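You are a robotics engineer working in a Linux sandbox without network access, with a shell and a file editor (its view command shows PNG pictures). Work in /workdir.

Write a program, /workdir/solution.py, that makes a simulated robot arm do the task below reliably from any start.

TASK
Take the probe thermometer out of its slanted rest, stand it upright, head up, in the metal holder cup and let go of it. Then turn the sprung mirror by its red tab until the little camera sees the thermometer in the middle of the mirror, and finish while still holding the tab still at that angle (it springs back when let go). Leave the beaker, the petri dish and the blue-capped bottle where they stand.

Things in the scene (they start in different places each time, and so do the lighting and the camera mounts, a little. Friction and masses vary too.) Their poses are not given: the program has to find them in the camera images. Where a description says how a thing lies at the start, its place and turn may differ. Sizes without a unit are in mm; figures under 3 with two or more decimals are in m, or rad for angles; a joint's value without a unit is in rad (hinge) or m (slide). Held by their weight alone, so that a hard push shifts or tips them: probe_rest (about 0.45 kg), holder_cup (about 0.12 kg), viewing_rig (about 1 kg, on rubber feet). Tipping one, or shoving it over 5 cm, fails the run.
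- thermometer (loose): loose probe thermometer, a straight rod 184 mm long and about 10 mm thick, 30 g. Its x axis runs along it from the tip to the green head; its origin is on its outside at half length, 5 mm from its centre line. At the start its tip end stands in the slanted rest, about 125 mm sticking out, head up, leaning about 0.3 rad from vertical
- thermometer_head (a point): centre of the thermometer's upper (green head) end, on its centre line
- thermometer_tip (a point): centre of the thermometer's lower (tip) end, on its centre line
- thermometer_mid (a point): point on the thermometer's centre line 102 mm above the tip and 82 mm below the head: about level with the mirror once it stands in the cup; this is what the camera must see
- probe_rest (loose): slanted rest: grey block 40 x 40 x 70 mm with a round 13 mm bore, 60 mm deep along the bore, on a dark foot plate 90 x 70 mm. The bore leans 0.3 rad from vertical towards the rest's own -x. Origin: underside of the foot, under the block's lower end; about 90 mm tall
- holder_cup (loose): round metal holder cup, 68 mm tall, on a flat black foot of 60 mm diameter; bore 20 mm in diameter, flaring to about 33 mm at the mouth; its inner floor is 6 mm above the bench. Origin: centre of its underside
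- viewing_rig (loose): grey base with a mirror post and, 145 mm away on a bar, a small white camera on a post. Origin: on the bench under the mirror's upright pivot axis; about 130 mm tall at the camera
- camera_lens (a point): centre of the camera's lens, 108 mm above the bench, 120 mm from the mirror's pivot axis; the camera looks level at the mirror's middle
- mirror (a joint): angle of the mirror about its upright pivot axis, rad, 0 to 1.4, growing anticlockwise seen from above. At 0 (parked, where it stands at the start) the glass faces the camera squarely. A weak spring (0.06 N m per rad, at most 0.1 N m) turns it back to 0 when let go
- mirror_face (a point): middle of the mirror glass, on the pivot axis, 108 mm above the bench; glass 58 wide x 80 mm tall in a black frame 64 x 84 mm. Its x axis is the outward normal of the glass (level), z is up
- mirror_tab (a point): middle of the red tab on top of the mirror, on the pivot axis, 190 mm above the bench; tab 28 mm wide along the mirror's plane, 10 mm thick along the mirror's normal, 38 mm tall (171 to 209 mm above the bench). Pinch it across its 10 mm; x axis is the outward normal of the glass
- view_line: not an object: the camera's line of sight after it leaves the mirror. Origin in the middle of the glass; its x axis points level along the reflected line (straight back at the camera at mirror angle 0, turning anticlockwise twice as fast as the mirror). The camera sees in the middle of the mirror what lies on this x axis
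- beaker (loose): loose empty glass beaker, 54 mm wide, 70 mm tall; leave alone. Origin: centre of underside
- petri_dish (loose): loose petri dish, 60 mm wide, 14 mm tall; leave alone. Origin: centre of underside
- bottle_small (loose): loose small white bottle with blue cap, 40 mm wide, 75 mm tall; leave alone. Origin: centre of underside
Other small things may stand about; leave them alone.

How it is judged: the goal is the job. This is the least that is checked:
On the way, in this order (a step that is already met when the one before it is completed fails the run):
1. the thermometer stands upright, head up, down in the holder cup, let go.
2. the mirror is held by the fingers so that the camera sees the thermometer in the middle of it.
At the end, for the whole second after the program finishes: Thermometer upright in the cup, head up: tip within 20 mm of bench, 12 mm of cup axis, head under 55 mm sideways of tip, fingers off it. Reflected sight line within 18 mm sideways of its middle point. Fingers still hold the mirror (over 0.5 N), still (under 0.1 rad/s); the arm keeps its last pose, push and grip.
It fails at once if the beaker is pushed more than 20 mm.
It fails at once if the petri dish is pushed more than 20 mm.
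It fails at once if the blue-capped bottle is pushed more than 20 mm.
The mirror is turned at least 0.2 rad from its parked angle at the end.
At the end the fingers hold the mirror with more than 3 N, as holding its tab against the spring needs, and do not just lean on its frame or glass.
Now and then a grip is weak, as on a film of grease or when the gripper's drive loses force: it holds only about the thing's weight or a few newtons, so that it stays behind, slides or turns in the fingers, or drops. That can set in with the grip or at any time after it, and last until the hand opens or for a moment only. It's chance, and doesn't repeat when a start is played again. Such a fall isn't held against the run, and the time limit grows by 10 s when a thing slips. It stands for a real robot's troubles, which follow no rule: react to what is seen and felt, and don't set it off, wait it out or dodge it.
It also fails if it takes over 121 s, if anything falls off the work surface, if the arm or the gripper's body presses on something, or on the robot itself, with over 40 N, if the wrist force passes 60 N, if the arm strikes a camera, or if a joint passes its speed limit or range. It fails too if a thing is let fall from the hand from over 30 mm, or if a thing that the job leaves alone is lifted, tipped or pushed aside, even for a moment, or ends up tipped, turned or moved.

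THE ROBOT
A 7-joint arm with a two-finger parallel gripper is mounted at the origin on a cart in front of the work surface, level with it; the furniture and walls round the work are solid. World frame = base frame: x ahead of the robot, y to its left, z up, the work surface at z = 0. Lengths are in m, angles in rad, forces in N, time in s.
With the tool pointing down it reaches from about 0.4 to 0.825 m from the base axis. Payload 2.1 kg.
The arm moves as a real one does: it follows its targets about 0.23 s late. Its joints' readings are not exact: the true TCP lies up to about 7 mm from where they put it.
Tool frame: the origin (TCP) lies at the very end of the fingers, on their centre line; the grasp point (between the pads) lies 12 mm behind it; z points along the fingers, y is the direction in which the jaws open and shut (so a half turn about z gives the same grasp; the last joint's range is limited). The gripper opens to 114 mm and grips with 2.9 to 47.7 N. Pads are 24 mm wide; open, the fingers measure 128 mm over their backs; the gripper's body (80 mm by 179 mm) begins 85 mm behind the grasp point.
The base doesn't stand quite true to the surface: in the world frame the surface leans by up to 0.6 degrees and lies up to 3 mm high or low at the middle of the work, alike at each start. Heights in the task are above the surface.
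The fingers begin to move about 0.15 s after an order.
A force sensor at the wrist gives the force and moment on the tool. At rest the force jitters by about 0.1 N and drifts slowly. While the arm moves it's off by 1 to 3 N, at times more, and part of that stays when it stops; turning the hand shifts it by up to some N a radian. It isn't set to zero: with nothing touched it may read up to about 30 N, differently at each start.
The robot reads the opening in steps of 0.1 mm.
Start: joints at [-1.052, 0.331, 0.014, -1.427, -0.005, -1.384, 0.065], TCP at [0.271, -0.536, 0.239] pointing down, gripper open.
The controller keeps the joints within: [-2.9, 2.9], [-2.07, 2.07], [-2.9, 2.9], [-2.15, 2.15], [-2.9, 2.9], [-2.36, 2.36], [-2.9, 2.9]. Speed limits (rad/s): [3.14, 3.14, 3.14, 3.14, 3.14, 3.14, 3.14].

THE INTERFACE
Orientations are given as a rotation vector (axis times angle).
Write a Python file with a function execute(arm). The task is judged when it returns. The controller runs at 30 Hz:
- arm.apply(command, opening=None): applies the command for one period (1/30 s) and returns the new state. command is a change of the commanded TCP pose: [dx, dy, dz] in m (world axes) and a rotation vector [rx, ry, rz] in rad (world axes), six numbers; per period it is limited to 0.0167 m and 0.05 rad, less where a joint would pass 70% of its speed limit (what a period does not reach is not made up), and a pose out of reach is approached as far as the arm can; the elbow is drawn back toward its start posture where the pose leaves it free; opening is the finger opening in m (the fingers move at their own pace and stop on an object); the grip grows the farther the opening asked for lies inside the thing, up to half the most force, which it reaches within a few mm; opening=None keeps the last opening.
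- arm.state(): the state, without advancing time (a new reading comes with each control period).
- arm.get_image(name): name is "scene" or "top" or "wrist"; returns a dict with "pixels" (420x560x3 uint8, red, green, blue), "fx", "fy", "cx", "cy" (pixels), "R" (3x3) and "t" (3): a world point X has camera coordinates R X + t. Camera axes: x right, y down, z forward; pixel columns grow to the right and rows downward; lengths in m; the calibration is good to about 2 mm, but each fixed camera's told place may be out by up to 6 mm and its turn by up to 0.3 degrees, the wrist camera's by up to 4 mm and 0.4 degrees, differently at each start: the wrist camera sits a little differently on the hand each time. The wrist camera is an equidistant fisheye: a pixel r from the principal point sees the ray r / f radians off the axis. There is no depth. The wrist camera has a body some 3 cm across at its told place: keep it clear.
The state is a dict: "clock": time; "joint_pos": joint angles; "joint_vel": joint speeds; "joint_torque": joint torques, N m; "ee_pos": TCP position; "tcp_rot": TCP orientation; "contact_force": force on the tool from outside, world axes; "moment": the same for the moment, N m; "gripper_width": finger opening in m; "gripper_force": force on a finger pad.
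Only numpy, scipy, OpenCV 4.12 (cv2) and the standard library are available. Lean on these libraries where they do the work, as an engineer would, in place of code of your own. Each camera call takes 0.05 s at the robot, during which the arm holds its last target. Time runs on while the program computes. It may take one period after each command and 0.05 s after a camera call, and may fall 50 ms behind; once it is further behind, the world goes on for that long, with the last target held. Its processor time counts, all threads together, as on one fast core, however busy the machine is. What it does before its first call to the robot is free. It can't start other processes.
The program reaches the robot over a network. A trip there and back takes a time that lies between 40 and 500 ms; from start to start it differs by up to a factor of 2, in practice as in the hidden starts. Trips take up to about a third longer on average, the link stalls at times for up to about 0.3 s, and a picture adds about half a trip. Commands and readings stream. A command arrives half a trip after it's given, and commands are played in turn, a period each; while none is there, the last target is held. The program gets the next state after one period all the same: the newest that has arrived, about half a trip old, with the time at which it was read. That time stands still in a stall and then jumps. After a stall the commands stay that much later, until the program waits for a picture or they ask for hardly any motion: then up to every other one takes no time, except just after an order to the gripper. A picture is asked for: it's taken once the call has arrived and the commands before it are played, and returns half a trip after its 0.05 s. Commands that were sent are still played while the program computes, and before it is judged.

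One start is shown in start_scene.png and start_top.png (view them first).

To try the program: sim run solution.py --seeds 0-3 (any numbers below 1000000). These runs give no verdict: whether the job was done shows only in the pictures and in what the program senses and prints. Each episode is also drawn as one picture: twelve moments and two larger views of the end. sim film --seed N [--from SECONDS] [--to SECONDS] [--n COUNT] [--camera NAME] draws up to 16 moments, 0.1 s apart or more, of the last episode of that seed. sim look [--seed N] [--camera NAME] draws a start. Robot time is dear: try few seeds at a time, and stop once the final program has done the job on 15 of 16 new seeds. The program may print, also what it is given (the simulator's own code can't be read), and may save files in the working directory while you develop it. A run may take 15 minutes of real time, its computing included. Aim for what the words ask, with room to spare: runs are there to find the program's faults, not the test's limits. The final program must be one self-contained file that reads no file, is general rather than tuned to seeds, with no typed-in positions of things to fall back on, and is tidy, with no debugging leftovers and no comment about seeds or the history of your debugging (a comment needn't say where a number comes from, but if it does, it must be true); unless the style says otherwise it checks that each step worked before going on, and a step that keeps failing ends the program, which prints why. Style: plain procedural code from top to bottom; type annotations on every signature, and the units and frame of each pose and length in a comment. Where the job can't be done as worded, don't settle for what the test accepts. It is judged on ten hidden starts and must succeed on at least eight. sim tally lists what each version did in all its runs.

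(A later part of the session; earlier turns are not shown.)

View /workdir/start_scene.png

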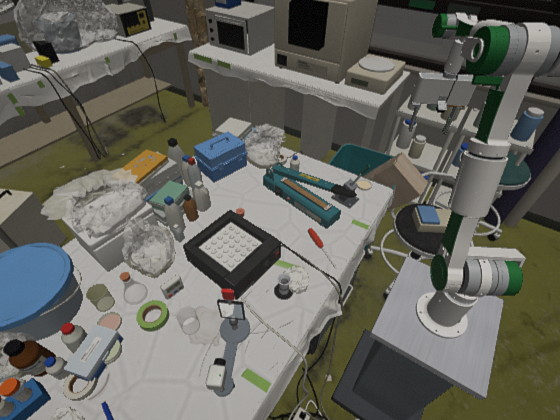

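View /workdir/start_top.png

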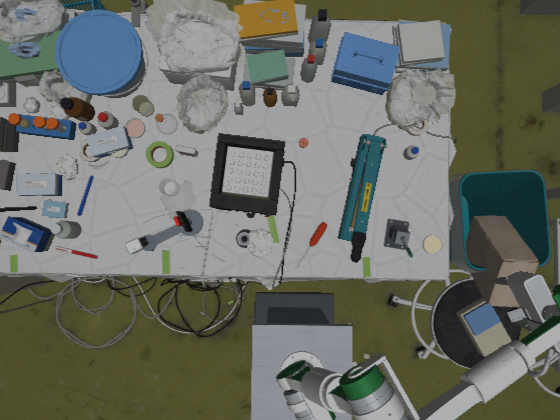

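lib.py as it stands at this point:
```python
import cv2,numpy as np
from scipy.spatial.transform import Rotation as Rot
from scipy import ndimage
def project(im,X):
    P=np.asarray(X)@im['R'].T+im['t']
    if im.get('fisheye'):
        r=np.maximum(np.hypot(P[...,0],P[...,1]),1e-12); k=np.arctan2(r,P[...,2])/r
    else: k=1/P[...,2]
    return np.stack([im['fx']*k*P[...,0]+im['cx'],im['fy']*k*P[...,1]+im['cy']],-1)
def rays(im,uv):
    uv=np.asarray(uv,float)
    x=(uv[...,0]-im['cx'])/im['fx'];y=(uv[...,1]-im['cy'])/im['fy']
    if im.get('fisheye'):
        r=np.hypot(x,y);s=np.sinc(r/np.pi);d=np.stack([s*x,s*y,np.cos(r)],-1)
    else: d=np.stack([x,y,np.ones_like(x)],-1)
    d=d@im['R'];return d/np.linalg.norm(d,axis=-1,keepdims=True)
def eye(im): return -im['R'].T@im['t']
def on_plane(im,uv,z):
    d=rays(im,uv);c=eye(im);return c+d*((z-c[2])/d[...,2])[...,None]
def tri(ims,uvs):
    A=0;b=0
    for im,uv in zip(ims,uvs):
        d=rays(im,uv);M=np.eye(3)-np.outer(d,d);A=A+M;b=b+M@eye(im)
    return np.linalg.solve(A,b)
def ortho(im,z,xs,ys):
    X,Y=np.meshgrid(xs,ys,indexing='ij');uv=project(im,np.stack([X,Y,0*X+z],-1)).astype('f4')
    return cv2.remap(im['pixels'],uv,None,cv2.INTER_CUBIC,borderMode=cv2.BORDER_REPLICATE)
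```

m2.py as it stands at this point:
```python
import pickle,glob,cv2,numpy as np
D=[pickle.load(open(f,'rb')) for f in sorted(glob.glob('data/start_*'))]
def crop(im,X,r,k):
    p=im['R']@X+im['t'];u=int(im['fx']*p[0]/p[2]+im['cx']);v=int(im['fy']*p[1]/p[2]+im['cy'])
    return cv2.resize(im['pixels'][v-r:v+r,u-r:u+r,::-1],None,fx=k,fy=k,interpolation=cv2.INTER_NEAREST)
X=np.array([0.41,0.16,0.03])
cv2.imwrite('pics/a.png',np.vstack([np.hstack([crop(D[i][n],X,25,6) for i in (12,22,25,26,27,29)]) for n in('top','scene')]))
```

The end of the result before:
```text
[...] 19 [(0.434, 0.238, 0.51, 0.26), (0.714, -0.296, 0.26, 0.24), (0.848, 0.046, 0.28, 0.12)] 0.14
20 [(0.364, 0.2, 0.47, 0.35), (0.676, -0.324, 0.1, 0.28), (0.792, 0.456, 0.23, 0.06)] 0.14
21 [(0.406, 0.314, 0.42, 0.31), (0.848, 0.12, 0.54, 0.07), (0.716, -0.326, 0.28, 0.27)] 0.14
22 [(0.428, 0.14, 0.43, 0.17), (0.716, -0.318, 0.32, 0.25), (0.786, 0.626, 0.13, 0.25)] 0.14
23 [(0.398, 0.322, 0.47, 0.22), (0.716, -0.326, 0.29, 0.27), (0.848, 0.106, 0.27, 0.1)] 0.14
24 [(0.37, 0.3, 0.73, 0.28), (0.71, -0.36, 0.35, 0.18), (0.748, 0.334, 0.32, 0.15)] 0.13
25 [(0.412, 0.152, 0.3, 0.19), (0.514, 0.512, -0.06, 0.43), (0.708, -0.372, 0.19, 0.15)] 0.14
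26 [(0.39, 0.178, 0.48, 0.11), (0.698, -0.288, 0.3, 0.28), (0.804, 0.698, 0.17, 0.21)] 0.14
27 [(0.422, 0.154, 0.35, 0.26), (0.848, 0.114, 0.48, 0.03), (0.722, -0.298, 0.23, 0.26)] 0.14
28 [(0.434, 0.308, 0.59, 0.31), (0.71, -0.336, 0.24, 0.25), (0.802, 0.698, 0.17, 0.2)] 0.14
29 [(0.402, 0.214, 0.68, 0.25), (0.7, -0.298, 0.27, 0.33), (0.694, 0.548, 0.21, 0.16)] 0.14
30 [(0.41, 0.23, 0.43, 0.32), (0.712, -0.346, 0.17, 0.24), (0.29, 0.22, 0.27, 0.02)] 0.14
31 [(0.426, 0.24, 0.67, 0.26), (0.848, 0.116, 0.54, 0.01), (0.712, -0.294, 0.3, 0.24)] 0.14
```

```bash
cd /workdir; cat > m4.py <<'E'
import pickle,glob,time
from lib import *
D=[pickle.load(open(f,'rb')) for f in sorted(glob.glob('data/start_*'))]
res=0.003
xs=np.arange(0.25,0.85,res);ys=np.arange(-0.7,0.7,res)
def blobs(mask,amin):
    n,l,st,c=cv2.connectedComponentsWithStats(mask.astype('u1'));return [(c[i],st[i,4]) for i in range(1,n) if st[i,4]>=amin]
def red(im):
    p=im['pixels'].astype('f4');return (p[...,0]>1.7*p[...,1])&(p[...,0]>1.7*p[...,2])&(p[...,0]>60)&(abs(p[...,1]-p[...,2])<0.15*p[...,0])
for i,d in enumerate(D):
    t=time.time();out=[]
    for a,na in blobs(red(d['top']),12):
        for b,nb in blobs(red(d['scene']),30):
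            X=tri([d['top'],d['scene']],[a,b]);e=np.linalg.norm(project(d['top'],X)-a)+np.linalg.norm(project(d['scene'],X)-b)
            if e<10 and abs(X[2]-.19)<.04: out.append((X.round(3).tolist(),round(e,1),int(na),int(nb)))
    o=ortho(d['top'],0.02,xs,ys).astype('f4');g=o.mean(-1);w=np.percentile(g,70)
    dark=((g<0.72*w)&(o.max(-1)-o.min(-1)<0.17*w)).astype('f4')
    n=22;yy,xx=np.mgrid[-n:n+1,-n:n+1]*res;best=0
    for a in np.arange(0,np.pi,np.pi/12):
        q=np.maximum(abs(xx*np.cos(a)+yy*np.sin(a))-.045,abs(-xx*np.sin(a)+yy*np.cos(a))-.035)
        ki=(q<-.002);ko=(q>.004)&(q<.012);best=np.maximum(best,cv2.filter2D(dark,-1,ki/ki.sum()-ko/ko.sum()))
    S=best;pk=(S==ndimage.maximum_filter(S,21));I=np.argwhere(pk);oo=np.argsort(-S[pk])[:3]
    print(i,out,[(round(float(xs[I[k,0]]),3),round(float(ys[I[k,1]]),3),round(float(S[tuple(I[k])]),2)) for k in oo],round(time.time()-t,2))
E
python3 m4.py | sed 's/np.float64//g'
```

```text
0 [([0.951, 0.001, 0.156], (0.1), 45, 39), ([0.518, 0.423, 0.206], (0.0), 52, 128)] [(0.625, -0.286, 0.98), (0.514, 0.425, 0.74), (0.526, 0.14, 0.66)] 0.09
1 [([0.584, 0.399, 0.185], (2.4), 31, 117)] [(0.514, -0.361, 0.97), (0.589, 0.395, 0.74), (0.55, 0.26, 0.68)] 0.09
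2 [([0.499, 0.406, 0.192], (3.0), 51, 127)] [(0.526, -0.349, 0.96), (0.502, 0.41, 0.73), (0.547, 0.26, 0.67)] 0.08
3 [([0.96, -0.009, 0.152], (2.0), 46, 31), ([0.533, 0.421, 0.193], (2.0), 40, 126)] [(0.469, -0.325, 0.96), (0.526, 0.416, 0.75), (0.841, 0.515, 0.69)] 0.09
4 [([0.479, 0.392, 0.2], (2.6), 32, 118)] [(0.487, -0.301, 0.97), (0.481, 0.389, 0.75), (0.544, 0.257, 0.65)] 0.08
5 [([0.488, 0.427, 0.199], (0.1), 37, 134)] [(0.568, -0.34, 0.86), (0.49, 0.431, 0.78), (0.544, 0.257, 0.67)] 0.08
6 [([0.949, -0.003, 0.157], (0.7), 43, 36), ([0.532, 0.409, 0.203], (1.6), 38, 113)] [(0.571, -0.301, 0.97), (0.532, 0.416, 0.75), (0.538, 0.263, 0.67)] 0.09
7 [([0.515, 0.434, 0.196], (0.0), 40, 141)] [(0.46, -0.31, 0.98), (0.517, 0.437, 0.77), (0.541, 0.257, 0.65)] 0.09
8 [([0.954, -0.004, 0.155], (0.4), 50, 38), ([0.606, 0.367, 0.199], (0.2), 38, 112)] [(0.496, -0.379, 0.99), (0.601, 0.368, 0.75), (0.544, 0.26, 0.66)] 0.1
9 [([0.95, -0.006, 0.154], (1.7), 40, 32), ([0.556, 0.423, 0.201], (0.4), 33, 119)] [(0.592, -0.367, 0.97), (0.847, 0.521, 0.78), (0.55, 0.419, 0.74)] 0.1
10 [([0.495, 0.424, 0.191], (3.4), 33, 127)] [(0.601, -0.346, 0.98), (0.598, -0.346, 0.98), (0.499, 0.425, 0.81)] 0.09
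11 [([0.956, -0.01, 0.158], (0.3), 42, 37), ([0.576, 0.37, 0.203], (0.5), 41, 105)] [(0.52, -0.373, 0.95), (0.571, 0.371, 0.74), (0.544, 0.254, 0.66)] 0.1
12 [([0.503, 0.42, 0.202], (2.6), 36, 117)] [(0.442, -0.283, 0.97), (0.505, 0.428, 0.76), (0.544, 0.263, 0.67)] 0.09
13 [([0.521, 0.405, 0.196], (5.2), 34, 132)] [(0.637, -0.307, 0.98), (0.526, 0.413, 0.74), (0.553, 0.266, 0.67)] 0.1
14 [([0.953, 0.001, 0.155], (0.2), 47, 37), ([0.574, 0.384, 0.201], (0.5), 48, 111)] [(0.532, -0.298, 0.99), (0.58, 0.383, 0.74), (0.844, 0.53, 0.73)] 0.1
15 [([0.534, 0.393, 0.198], (3.9), 32, 125)] [(0.502, -0.355, 0.88), (0.535, 0.398, 0.76), (0.544, 0.263, 0.66)] 0.08
16 [([0.562, 0.399, 0.189], (3.4), 40, 120)] [(0.601, -0.322, 0.97), (0.553, 0.392, 0.74), (0.55, 0.392, 0.74)] 0.08
17 [([0.953, -0.001, 0.156], (2.9), 39, 40), ([0.566, 0.379, 0.203], (2.2), 34, 120)] [(0.526, -0.346, 0.97), (0.559, 0.377, 0.72), (0.556, 0.377, 0.72)] 0.08
18 [([0.953, -0.003, 0.154], (1.8), 45, 40), ([0.566, 0.393, 0.201], (2.8), 36, 115)] [(0.463, -0.271, 0.97), (0.562, 0.395, 0.75), (0.544, 0.266, 0.67)] 0.08
19 [([0.957, -0.001, 0.152], (2.3), 42, 33), ([0.476, 0.414, 0.197], (3.6), 29, 119)] [(0.589, -0.319, 0.98), (0.481, 0.422, 0.81), (0.547, 0.266, 0.68)] 0.08
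20 [([0.954, -0.012, 0.155], (0.1), 50, 39), ([0.554, 0.369, 0.197], (0.9), 49, 116)] [(0.559, -0.319, 0.94), (0.556, 0.368, 0.74), (0.526, 0.125, 0.66)] 0.08
21 [([0.531, 0.403, 0.204], (4.7), 30, 108)] [(0.586, -0.364, 0.98), (0.535, 0.413, 0.76), (0.55, 0.266, 0.68)] 0.08
22 [([0.494, 0.372, 0.188], (0.7), 35, 106)] [(0.442, -0.334, 0.94), (0.496, 0.374, 0.78), (0.541, 0.257, 0.65)] 0.09
23 [([0.556, 0.423, 0.188], (0.5), 46, 138)] [(0.517, -0.367, 0.95), (0.55, 0.422, 0.74), (0.25, -0.523, 0.71)] 0.09
24 [([0.498, 0.43, 0.204], (0.6), 36, 126)] [(0.463, -0.28, 0.81), (0.505, 0.431, 0.77), (0.538, 0.266, 0.65)] 0.08
25 [([0.949, -0.007, 0.151], (0.8), 39, 36), ([0.537, 0.406, 0.197], (0.0), 35, 123)] [(0.463, -0.337, 0.96), (0.535, 0.41, 0.77), (0.523, 0.131, 0.67)] 0.08
26 [([0.52, 0.464, 0.197], (0.5), 49, 142)] [(0.433, -0.337, 0.84), (0.52, 0.47, 0.78), (0.538, 0.266, 0.65)] 0.08
27 [([0.477, 0.404, 0.189], (0.4), 53, 125)] [(0.517, -0.352, 0.97), (0.478, 0.401, 0.78), (0.547, 0.26, 0.66)] 0.08
28 [([0.515, 0.465, 0.193], (1.1), 47, 120)] [(0.475, -0.352, 0.95), (0.514, 0.467, 0.75), (0.541, 0.266, 0.66)] 0.08
29 [([0.946, -0.002, 0.168], (0.6), 50, 39), ([0.496, 0.366, 0.21], (1.5), 45, 125)] [(0.478, -0.298, 0.97), (0.496, 0.371, 0.76), (0.538, 0.26, 0.65)] 0.08
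30 [([0.952, -0.006, 0.155], (2.4), 38, 36), ([0.551, 0.393, 0.197], (4.0), 42, 116)] [(0.445, -0.271, 0.95), (0.844, 0.515, 0.76), (0.541, 0.389, 0.75)] 0.08
31 [([0.506, 0.383, 0.2], (2.0), 37, 89)] [(0.481, -0.274, 0.95), (0.502, 0.383, 0.76), (0.55, 0.26, 0.67)] 0.08
```

```bash
cd /workdir; cat > explore.py <<'E'
import pickle,time,numpy as np
from scipy.spatial.transform import Rotation as Rot
LOG=[];IM=[]
def down(yaw,tilt=0):
    return Rot.from_euler('z',yaw)*Rot.from_euler('x',np.pi)*Rot.from_euler('y',tilt)
def execute(arm):
    def ap(c,o=None):
        s=arm.apply(c,o);LOG.append((np.array(c),s));return s
    def move(p,R,v=0.3,w=1.0,o=None):
        s=arm.state();dp=np.array(p)-s['ee_pos'];dr=(R*Rot.from_rotvec(s['tcp_rot']).inv()).as_rotvec()
        n=int(30*max(np.linalg.norm(dp)/v*1.57,np.linalg.norm(dr)/w*1.57,0.4))
        f=np.diff(0.5-0.5*np.cos(np.linspace(0,np.pi,n+1)))
        for k in f: ap(np.r_[dp,dr]*k,o)
        for k in range(30): s=ap(np.zeros(6),o)
        print('t%.1f'%s['clock'],np.round(p,3),'err',np.round((s['ee_pos']-p)*1000,1),np.round((Rot.from_rotvec(s['tcp_rot'])*R.inv()).as_rotvec(),4),s['joint_pos'].round(2),s['contact_force'].round(1))
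    def snap(names=('wrist',)):
        for n in names:
            im=arm.get_image(n);im['fisheye']=n=='wrist';im['name']=n;im['state']=arm.state();IM.append(im)
    snap(('top','scene','wrist'))
    rest=np.array([0.463,-0.337]);cup=np.array([0.412,0.152]);tab=np.array([.537,.406])
    move([0.35,-0.45,0.30],down(-0.9),o=0.114);snap()
    move([0.43,-0.337,0.27],down(-0.6));snap()
    move([0.43,-0.40,0.25],down(-0.6));snap()
    move([0.43,-0.26,0.25],down(-0.6));snap()
    move([0.43,-0.337,0.25],down(0,0.3),o=0.04);snap()
    move([0.43,-0.337,0.25],down(0,-0.3),o=0.01);snap()
    move([0.45,-0.1,0.35],down(-0.2),o=0.114);snap()
    move([0.412,0.152,0.30],down(0.35));snap()
    move([0.412,0.152,0.15],down(0.35));snap()
    move([0.412,0.152,0.30],down(0.35));
    move([0.5,0.42,0.30],down(0.7));snap()
    move([0.537,0.406,0.25],down(-0.7));snap()
    move([0.537,0.406,0.25],down(0.8));snap(('wrist','top','scene'))
    move([0.537,0.406,0.25],down(2.2));snap()
    pickle.dump((LOG,IM),open('/workdir/data/ex1.pkl','wb'))
E
sim run explore.py --seeds 25
cat > show.py <<'E'
import pickle,sys,cv2,numpy as np
L,IM=pickle.load(open(sys.argv[1],'rb'))
o=[cv2.putText(im['pixels'][...,::-1].copy(),str(i),(5,25),0,.8,(0,0,255),2) for i,im in enumerate(IM)]
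if len(sys.argv)>2:o=[o[int(i)] for i in sys.argv[2:]]
while len(o)%3:o.append(o[0]*0)
cv2.imwrite('pics/a.png',np.vstack([np.hstack(o[i:i+3]) for i in range(0,len(o),3)]))
E
python3 show.py data/ex1.pkl 3 4 5 6 7 8 10 11 12 13 14 17
```

View /workdir/pics/a.png

```text
seed 25: ran (38.99 s)
  peaks (forces smoothed over 0.04 s; joint_speed as a share of its limit): {'wrist_N': 1.55, 'joint_speed': 0.44}
  printed:
    t2.6 [ 0.35 -0.45  0.3 ] err [-3.9 -2.5  2.3] [-0.0045  0.0039 -0.0032] [-0.9   0.24  0.07 -1.4  -0.02 -1.5   0.07] [ 0.7 -9.   0.5]
    t4.7 [ 0.43  -0.337  0.27 ] err [-0.6 -0.1 -0.1] [-0.0003  0.0001 -0.0004] [-0.69  0.19  0.11 -1.53 -0.02 -1.42  0.02] [ 0.4 -9.   1.1]
    t6.4 [ 0.43 -0.4   0.25] err [ 0.9 -0.6  0.6] [-0.0013 -0.0017  0.0008] [-0.73  0.29  0.05 -1.45 -0.02 -1.4  -0.07] [ 0.6 -9.2  1.2]
    t8.6 [ 0.43 -0.26  0.25] err [-0.3 -0.3 -0.1] [ 0.0002  0.0006 -0.0006] [-0.52  0.12  0.05 -1.66 -0.01 -1.36  0.14] [ 0.9 -8.8  0.7]
    t11.2 [ 0.43  -0.337  0.25 ] err [ 1.8  0.4 -0.3] [ 0.0012 -0.0002  0.0019] [-0.67  0.08 -0.06 -1.73  0.23 -1.12 -0.8 ] [ 0.7 -8.7  0.9]
    t13.4 [ 0.43  -0.337  0.25 ] err [0.2 0.1 0.5] [-0.001  -0.0013  0.0002] [-0.52  0.39  0.02 -1.36 -0.15 -1.65 -0.49] [ 0.7 -9.3  0.6]
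    t16.1 [ 0.45 -0.1   0.35] err [-0.6  0.  -0.3] [ 0.0003  0.0006 -0.    ] [-0.19  0.01  0.05 -1.56 -0.   -1.57  0.06] [ 0.8 -8.8  0.6]
    t18.8 [0.412 0.152 0.3  ] err [ 0.5 -0.6 -0.5] [-0.0004  0.0009 -0.0002] [ 0.27 -0.05  0.16 -1.72  0.01 -1.46  0.08] [ 0.9 -9.4  0.8]
    t20.9 [0.412 0.152 0.15 ] err [-0.2 -0.2 -0. ] [-0.0004  0.0001 -0.    ] [ 0.4   0.06  0.04 -1.96 -0.   -1.12  0.09] [ 0.8 -9.2  0.8]
    t23.1 [0.412 0.152 0.3  ] err [1.3 0.8 1.1] [ 0.0016 -0.0025  0.0003] [ 0.45 -0.02 -0.01 -1.7   0.   -1.46  0.09] [ 0.7 -8.8  0.8]
    t25.5 [0.5  0.42 0.3 ] err [ 0.2 -0.1  0.1] [-0.0002 -0.0005 -0.0004] [ 0.66  0.41  0.15 -1.17 -0.06 -1.56  0.1 ] [ 1.  -9.2  0.9]
    t29.1 [0.537 0.406 0.25 ] err [ 0.2  0.1 -1.4] [-0.0012  0.0015 -0.0001] [ 0.73  0.5  -0.04 -1.17  0.02 -1.48  1.39] [ 0.8 -8.9  0.8]
    t32.8 [0.537 0.406 0.25 ] err [-0.5 -0.3  1.1] [ 0.0006 -0.0011  0.0005] [ 0.59  0.46  0.17 -1.21 -0.08 -1.48 -0.05] [ 0.8 -9.1  0.9]
    t37.1 [0.537 0.406 0.25 ] err [-1.2 -0.8 -0.4] [-0.0015  0.0015  0.0004] [ 0.55  0.46  0.23 -1.22 -0.1  -1.48 -1.43] [ 1.2 -9.1  1. ]
seed 25 drawn, picture: /workdir/pics/film_33_25.png
1 run
```

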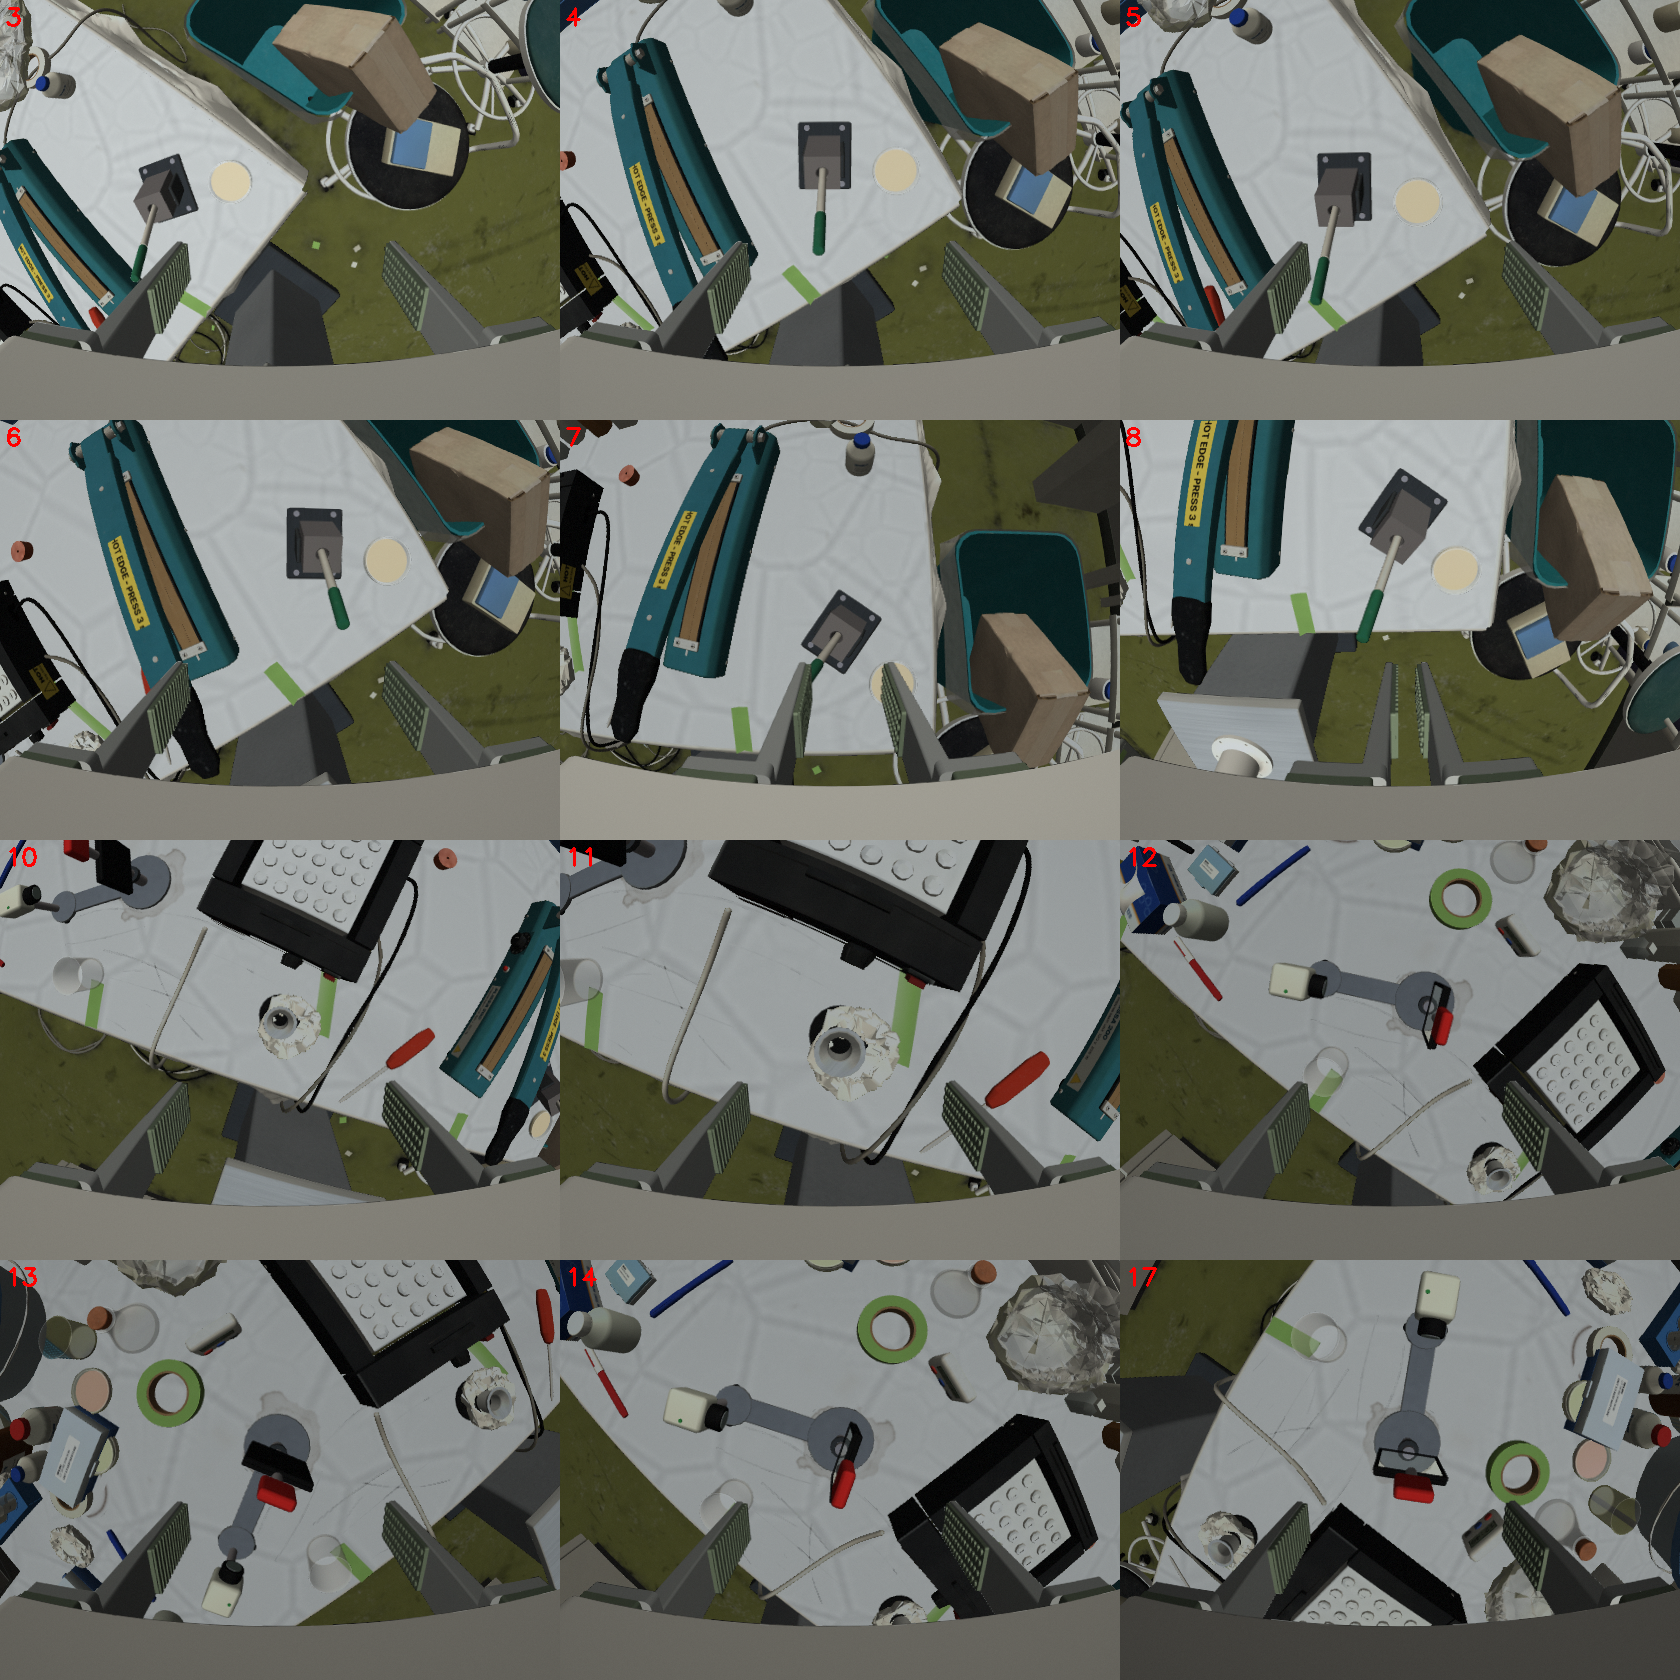

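```bash
cd /workdir; cat > m5.py <<'E'
import pickle
from lib import *
L,IM=pickle.load(open('data/ex1.pkl','rb'))
def crop(i,u,v,r=70,k=4):
    a=IM[i]['pixels'][v-r:v+r,u-r:u+r,::-1];return cv2.resize(np.clip(a*1.3,0,255).astype('u1'),None,fx=k,fy=k,interpolation=cv2.INTER_NEAREST)
cv2.imwrite('pics/a.png',np.vstack([np.hstack([crop(4,262,190),crop(5,210,235),crop(8,275,155)]),np.hstack([crop(11,282,210),crop(14,270,190),crop(14,160,150)]),np.hstack([crop(17,290,190),crop(13,275,200),crop(8,290,290)])]))
cum=np.cumsum([c for c,s in L],0)
p0=L[0][1]['ee_pos']
for k in range(60,135,2):
    s=L[k][1];print(k,round(s['clock'],3),((cum[k,:3]-cum[60,:3])*1000).round(1),((s['ee_pos']-L[60][1]['ee_pos'])*1000).round(1),np.abs(s['joint_vel']).max().round(3),s['contact_force'].round(1))
for im in IM[2:]:
  if im['fisheye']:
    s=im['state'];Rt=Rot.from_rotvec(s['tcp_rot']).as_matrix();print((Rt.T@(eye(im)-s['ee_pos'])*1000).round(2),Rot.from_matrix(im['R']@Rt).as_rotvec().round(4),s['gripper_width'],s['clock'])
E
python3 m5.py
```

View /workdir/pics/a.png

```text
60 3.3 [0. 0. 0.] [0. 0. 0.] 0.026 [ 0.2 -9.6  0.4]
62 3.367 [11.8 16.2 -4.6] [ 1.5  0.3 -0.6] 0.113 [ 0.6 -9.3  1. ]
64 3.442 [22.6 31.2 -8.9] [ 3.7  3.1 -3.4] 0.168 [-0.5 -9.3  0.7]
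66 3.5 [ 31.7  43.6 -12.4] [ 8.  12.5 -5.7] 0.198 [ 2.5 -8.9  0.1]
68 3.567 [ 38.1  52.4 -15. ] [16.7 22.5 -8.4] 0.237 [ 0.5 -9.4  1.8]
70 3.633 [ 41.5  57.1 -16.3] [ 27.8  33.3 -11.4] 0.277 [  2.4 -10.6   0.5]
72 3.708 [ 41.9  57.7 -16.4] [ 39.1  49.9 -15.5] 0.341 [ 0.4 -7.5  0.6]
74 3.775 [ 41.9  57.7 -16.4] [ 49.6  64.7 -19.2] 0.355 [ 0.4 -8.   0.5]
76 3.833 [ 41.9  57.7 -16.4] [ 59.1  77.6 -22.5] 0.314 [ 1.2 -8.4  0. ]
78 3.892 [ 41.9  57.7 -16.4] [ 66.8  88.4 -25.6] 0.273 [ 1.3 -8.9  0.2]
80 3.975 [ 41.9  57.7 -16.4] [ 74.8 100.5 -29. ] 0.2 [ 1.5 -8.1 -0.6]
82 4.033 [ 41.9  57.7 -16.4] [ 78.2 106.  -30.7] 0.146 [ 1.3 -8.4  0.3]
84 4.108 [ 41.9  57.7 -16.4] [ 80.6 110.  -32. ] 0.095 [ 1.  -8.9  0.6]
86 4.175 [ 41.9  57.7 -16.4] [ 82.4 112.6 -32.7] 0.077 [ 0.7 -9.2  1.4]
88 4.233 [ 41.9  57.7 -16.4] [ 83.  113.7 -33.1] 0.059 [ 0.7 -8.5  1.6]
90 4.3 [ 41.9  57.7 -16.4] [ 83.  114.  -33.2] 0.054 [ 0.5 -9.   1.1]
92 4.367 [ 41.9  57.7 -16.4] [ 82.9 114.2 -33.3] 0.054 [ 0.5 -9.3  1.2]
94 4.433 [ 41.9  57.7 -16.4] [ 82.8 114.4 -33.2] 0.053 [ 0.6 -9.1  1.2]
96 4.483 [ 41.9  57.7 -16.4] [ 82.7 114.5 -33.2] 0.051 [ 0.7 -8.9  1.2]
98 4.567 [ 41.9  57.7 -16.4] [ 82.6 114.8 -33.2] 0.048 [ 0.6 -9.1  0.9]
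100 4.65 [ 41.9  57.7 -16.4] [ 82.4 115.  -33.2] 0.047 [ 0.5 -8.9  1. ]
102 5.067 [ 41.9  56.6 -16.8] [ 82.5 115.3 -34.2] 0.024 [ 0.3 -8.8  1.1]
104 5.142 [ 42.   48.4 -19.2] [ 82.7 115.2 -34.1] 0.016 [ 0.3 -9.1  1. ]
106 5.2 [ 42.1  34.2 -23.4] [ 82.9 115.1 -34. ] 0.009 [ 0.3 -8.9  0.9]
108 5.267 [ 42.2  17.8 -28.2] [ 83.  115.1 -34. ] 0.006 [ 0.3 -8.6  0.9]
110 5.317 [ 42.3   3.6 -32.5] [ 83.1 115.  -33.9] 0.008 [ 0.6 -8.8  0.8]
112 5.367 [ 42.4  -4.6 -34.9] [ 83.1 114.7 -34. ] 0.037 [ 0.6 -8.8  0.5]
114 5.475 [ 42.4  -5.6 -35.2] [ 83.6 110.3 -35.5] 0.154 [ 1.6 -9.1  0.3]
116 5.492 [ 42.4  -5.6 -35.2] [ 83.9 108.5 -36. ] 0.17 [ 1.4 -9.1  0.4]
118 5.55 [ 42.4  -5.6 -35.2] [ 84.4 100.5 -38.3] 0.235 [ 0.9 -8.6  1.2]
120 5.667 [ 42.4  -5.6 -35.2] [ 84.4  79.6 -44.6] 0.254 [ 0.8 -9.1  1.1]
122 5.733 [ 42.4  -5.6 -35.2] [ 84.9  67.6 -47.9] 0.19 [ 1.1 -9.8  1. ]
124 5.792 [ 42.4  -5.6 -35.2] [ 82.7  60.1 -49.7] 0.128 [ 0.3 -9.4  0.9]
126 5.858 [ 42.4  -5.6 -35.2] [ 81.1  54.7 -50.9] 0.077 [ 0.2 -8.6  0.6]
128 5.933 [ 42.4  -5.6 -35.2] [ 81.3  52.1 -51.6] 0.043 [ 0.  -9.   0.3]
130 6.0 [ 42.4  -5.6 -35.2] [ 83.4  52.5 -51.9] 0.084 [-0.1 -9.1  0.7]
132 6.05 [ 42.4  -5.6 -35.2] [ 85.4  53.9 -52.2] 0.088 [-0.1 -8.3  0.4]
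134 6.133 [ 42.4  -5.6 -35.2] [ 85.7  53.7 -52.3] 0.037 [ 0.4 -8.8  0.3]
[  74.97   -5.98 -178.  ] [ 0.1972  0.1981 -1.5618] 0.113574 0.9417
[  75.06   -5.96 -177.81] [ 0.1974  0.1983 -1.5618] 0.113574 2.8917
[  74.54   -5.94 -177.89] [ 0.1975  0.1983 -1.5619] 0.113574 5.0333
[  74.99   -6.14 -178.04] [ 0.1971  0.1979 -1.5614] 0.113574 6.8333
[  75.23   -5.98 -177.96] [ 0.1971  0.1981 -1.562 ] 0.113574 9.1167
[  75.22   -6.24 -177.99] [ 0.1968  0.1981 -1.5613] 0.04002 11.5
[  74.96   -5.94 -178.02] [ 0.1974  0.1979 -1.5619] 0.009936 13.7917
[  74.87   -5.95 -177.91] [ 0.1973  0.1981 -1.5618] 0.113574 16.4833
[  74.93   -5.97 -177.91] [ 0.1973  0.1983 -1.5618] 0.113574 19.1083
[  75.24   -6.02 -178.35] [ 0.1965  0.1975 -1.5618] 0.113574 21.2917
[  74.98   -5.95 -178.01] [ 0.1971  0.198  -1.5618] 0.113574 25.8833
[  75.01   -6.12 -177.73] [ 0.1974  0.1979 -1.5618] 0.113574 29.4333
[  74.85   -6.06 -178.21] [ 0.197   0.1978 -1.5616] 0.113574 33.1917
[  75.     -6.23 -178.48] [ 0.1977  0.1977 -1.5618] 0.113574 37.575
```

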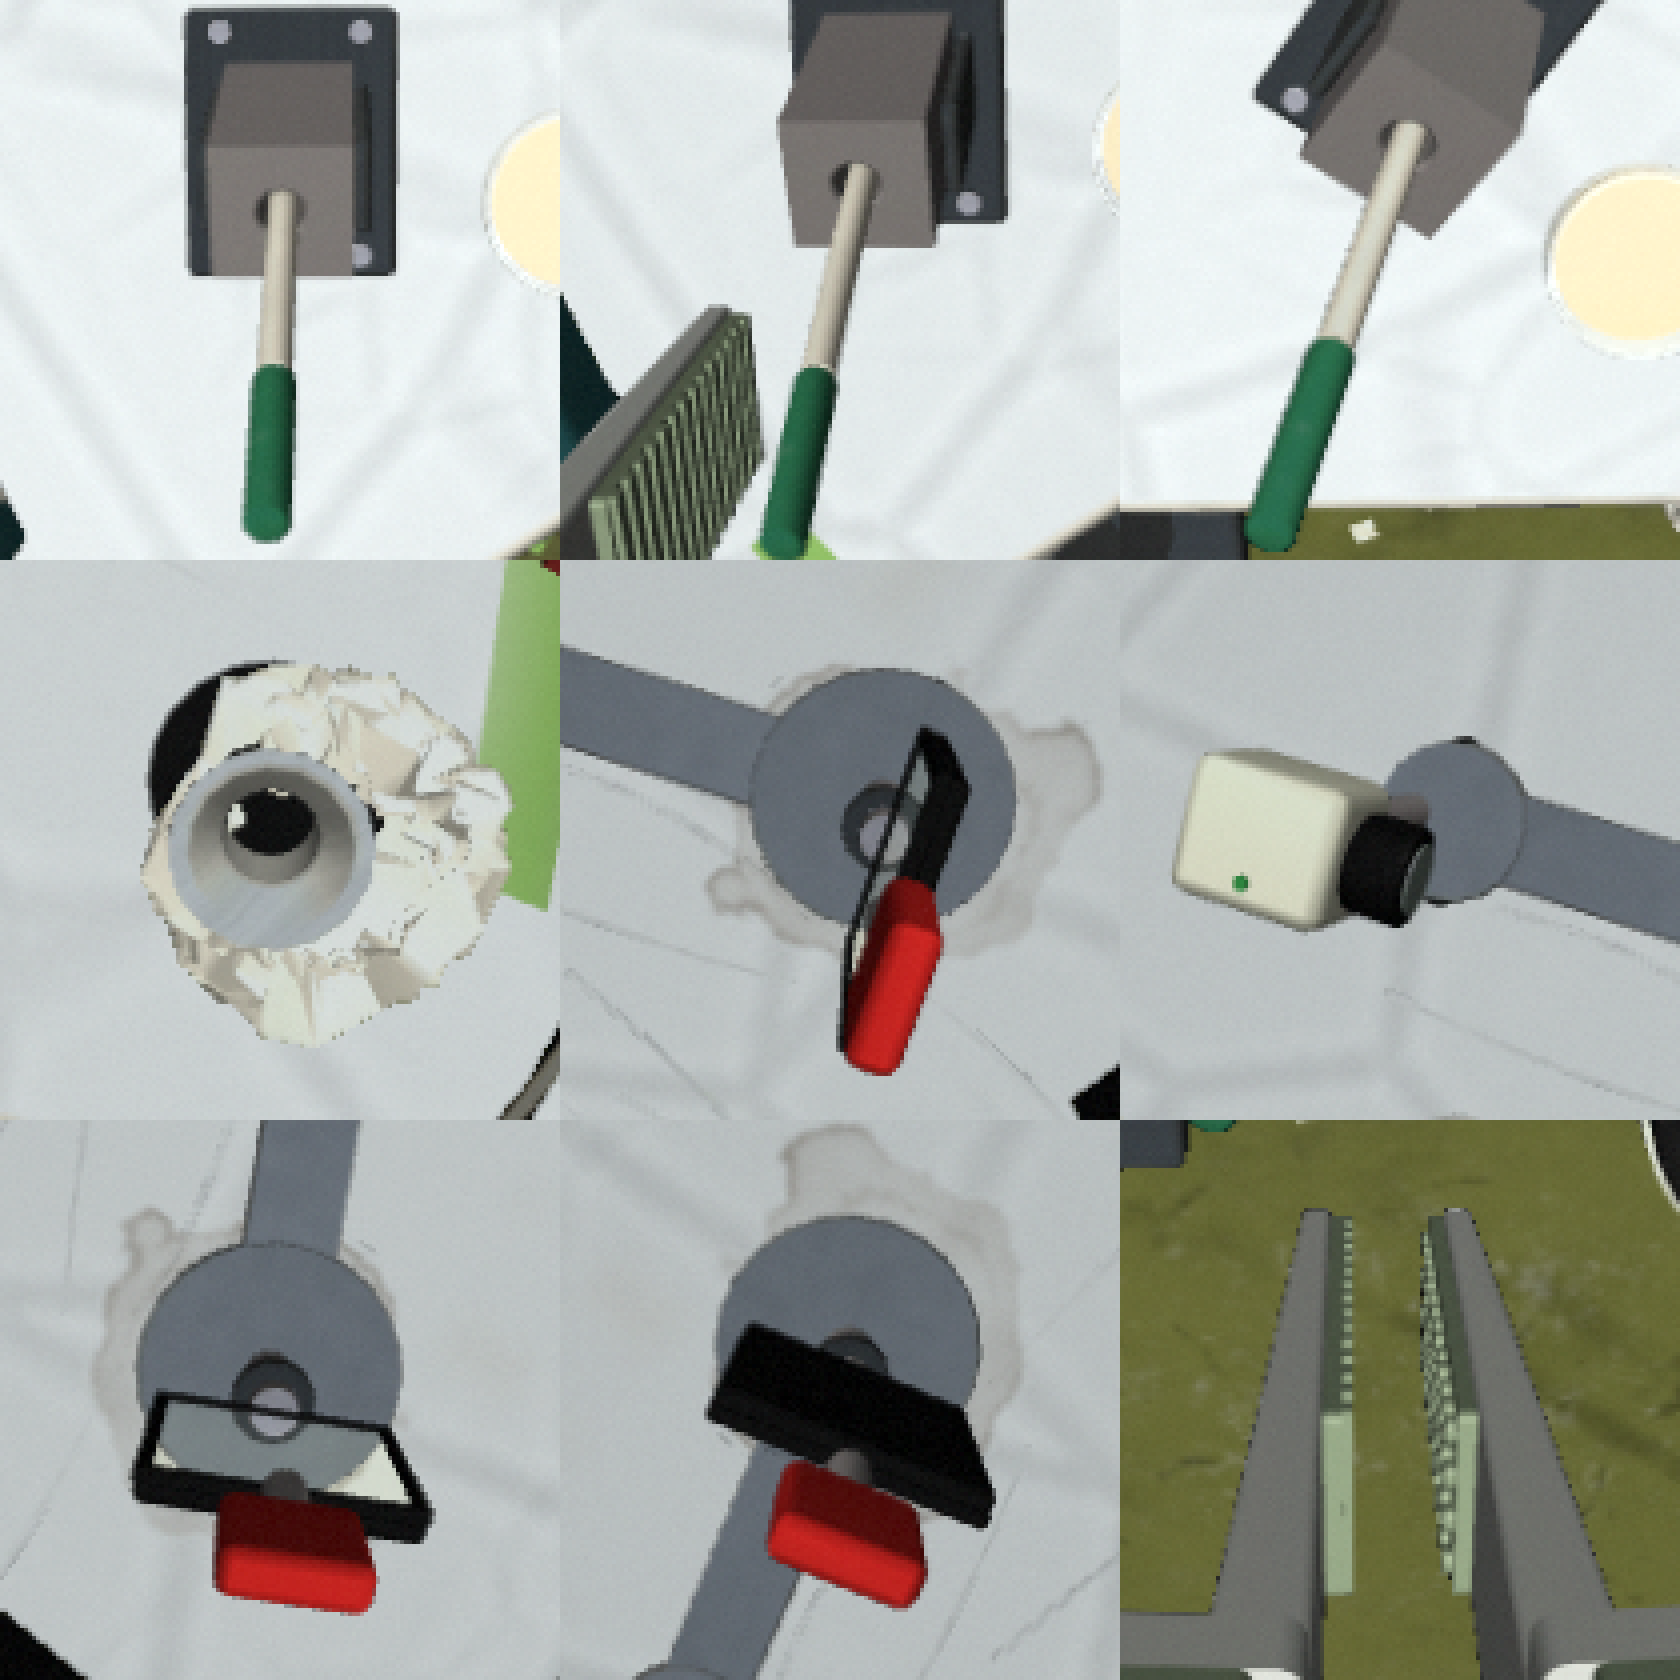

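```bash
cd /workdir; cat > m6.py <<'E'
import pickle,glob
from lib import *
L,IM=pickle.load(open('data/ex1.pkl','rb'))
def z(a): return cv2.resize(np.clip(a[230:380,60:500,::-1]*1.5,0,255).astype('u1'),None,fx=4,fy=4,interpolation=cv2.INTER_NEAREST)
med=np.median([IM[i]['pixels'] for i in (2,3,4,5,6,9,10,11,12,13,14,17)],0)
cv2.imwrite('pics/a.png',np.vstack([z(IM[14]['pixels']),z(med),z(IM[7]['pixels'])]))
E
python3 m6.py
```

View /workdir/pics/a.png

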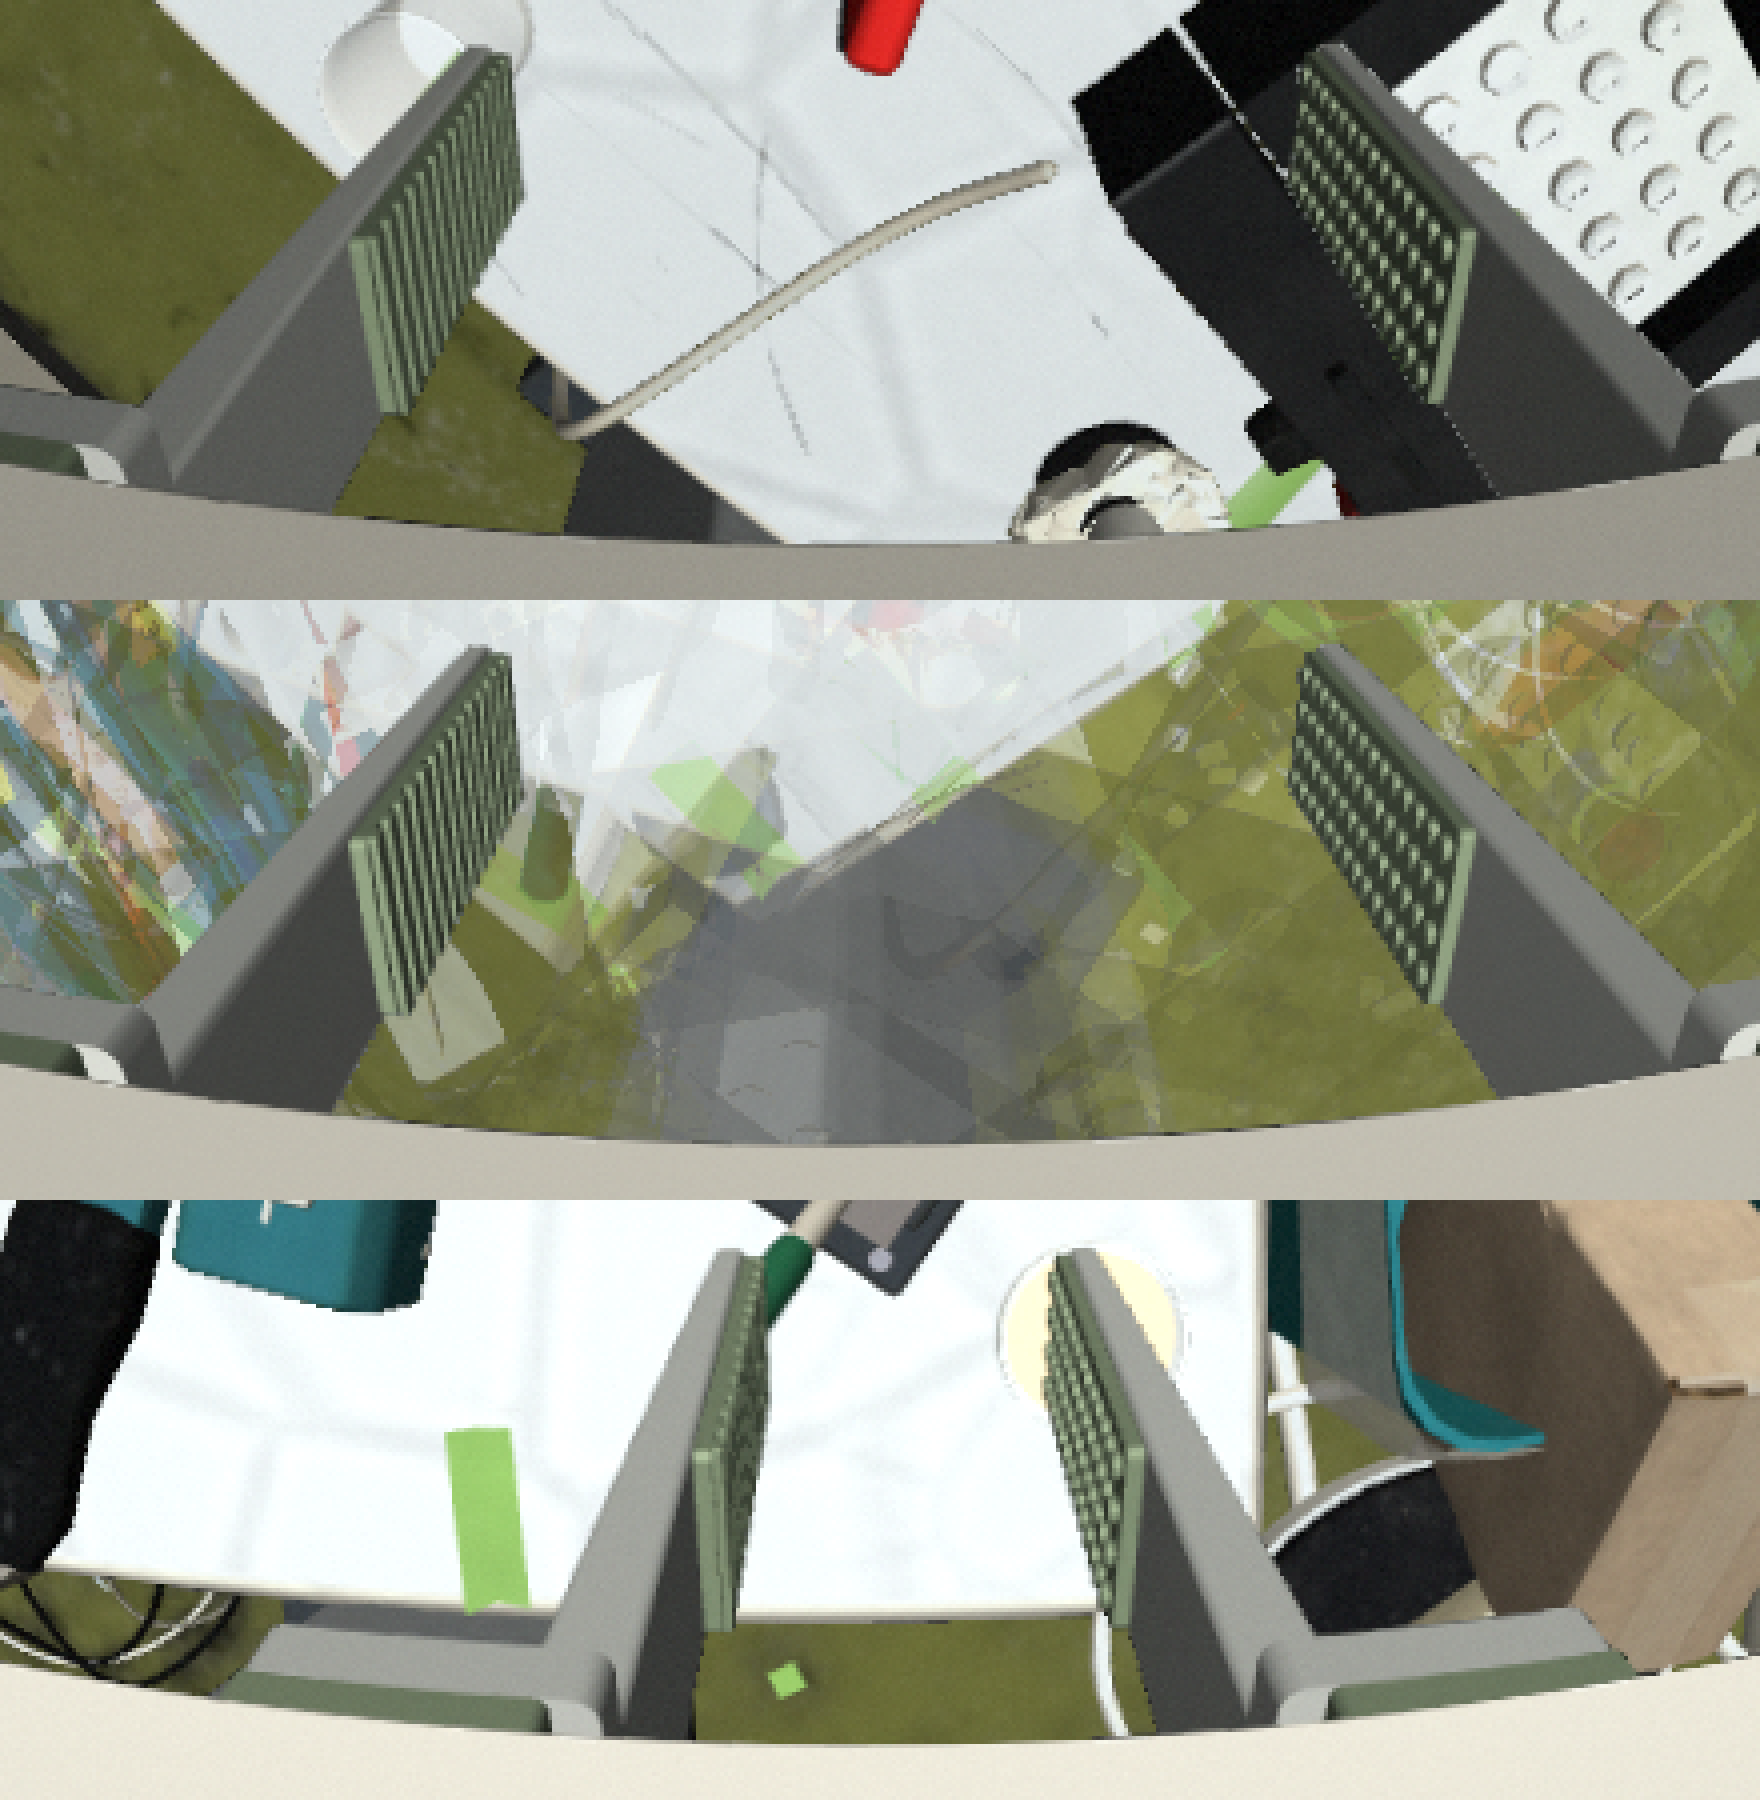

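```bash
cd /workdir; cat > m7.py <<'E'
import pickle,glob
from lib import *
L,IM=pickle.load(open('data/ex1.pkl','rb'))
im=dict(IM[2]);Rc=Rot.from_rotvec([0.1973,0.1981,-1.5618]).as_matrix();c=np.array([.075,-.006,-.178])
def cam(dy): return dict(im,R=Rc,t=-Rc@(c+[0,dy,0]))
f=lambda p:np.array(p)/4+[60,230]-.5
sh=(.113574-.04002)/2
for n,Lo,Ro,L4,R4 in [('rear front',(350,240),(1476,230),(696,250),(1143,246)),('rear back',(385,413),(1443,403),(705,430),(1130,425)),('tip',(470,46),(1340,42),(717,48),(1092,48)),('root',(143,405),(1697,388),(545,445),(1313,436)),('padtipback',(524,197),(1288,186),(770,200),(1043,195)),('inner back root',(333,512),(1497,497),(693,540),(1156,535))]:
    print(n,(1000*tri([cam(0),cam(-sh)],[f(Lo),f(L4)])).round(1),(1000*tri([cam(0),cam(sh)],[f(Ro),f(R4)])).round(1))
# rod, tab etc
g=lambda p,u,v,o:(np.array(p)-o)/4+[u-70,v-70]-.5
V=[IM[4],IM[5],IM[8]];C=[(262,190),(210,235),(275,155)];O=[(0,0),(560,0),(1120,0)]
P=[tri(V,[g(p,*c,o) for p,c,o in zip(pp,C,O)]) for pp in ([(266,520),(784,542),(1272,528)],[(273,377),(816,380),(1333,348)],[(281,208),(856,178),(1408,138)])]
print(P,np.linalg.norm(P[0]-P[1]),np.linalg.norm(P[0]-P[2]))
E
python3 m7.py
```

```text
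rear front [ 11.  -61.1 -59.8] [ 10.9  57.1 -58.8]
rear back [-12.6 -61.8 -57.6] [-11.8  57.7 -58.2]
tip [ 10.2 -66.2   2.7] [11.7 60.3 -1. ]
root [ 10.5 -69.3 -92.4] [ 11.5  64.9 -93.2]
padtipback [-11.9 -58.9  -1.3] [-10.1  54.   -2.8]
inner back root [-11.2 -60.7 -77.8] [-12.6  57.6 -75.7]
[array([ 0.42297442, -0.3042141 ,  0.19247343]), array([ 0.43823336, -0.31345713,  0.148346  ]), array([ 0.4635541 , -0.32875143,  0.08009882])] 0.047597263583397956 0.12197066825645528
```

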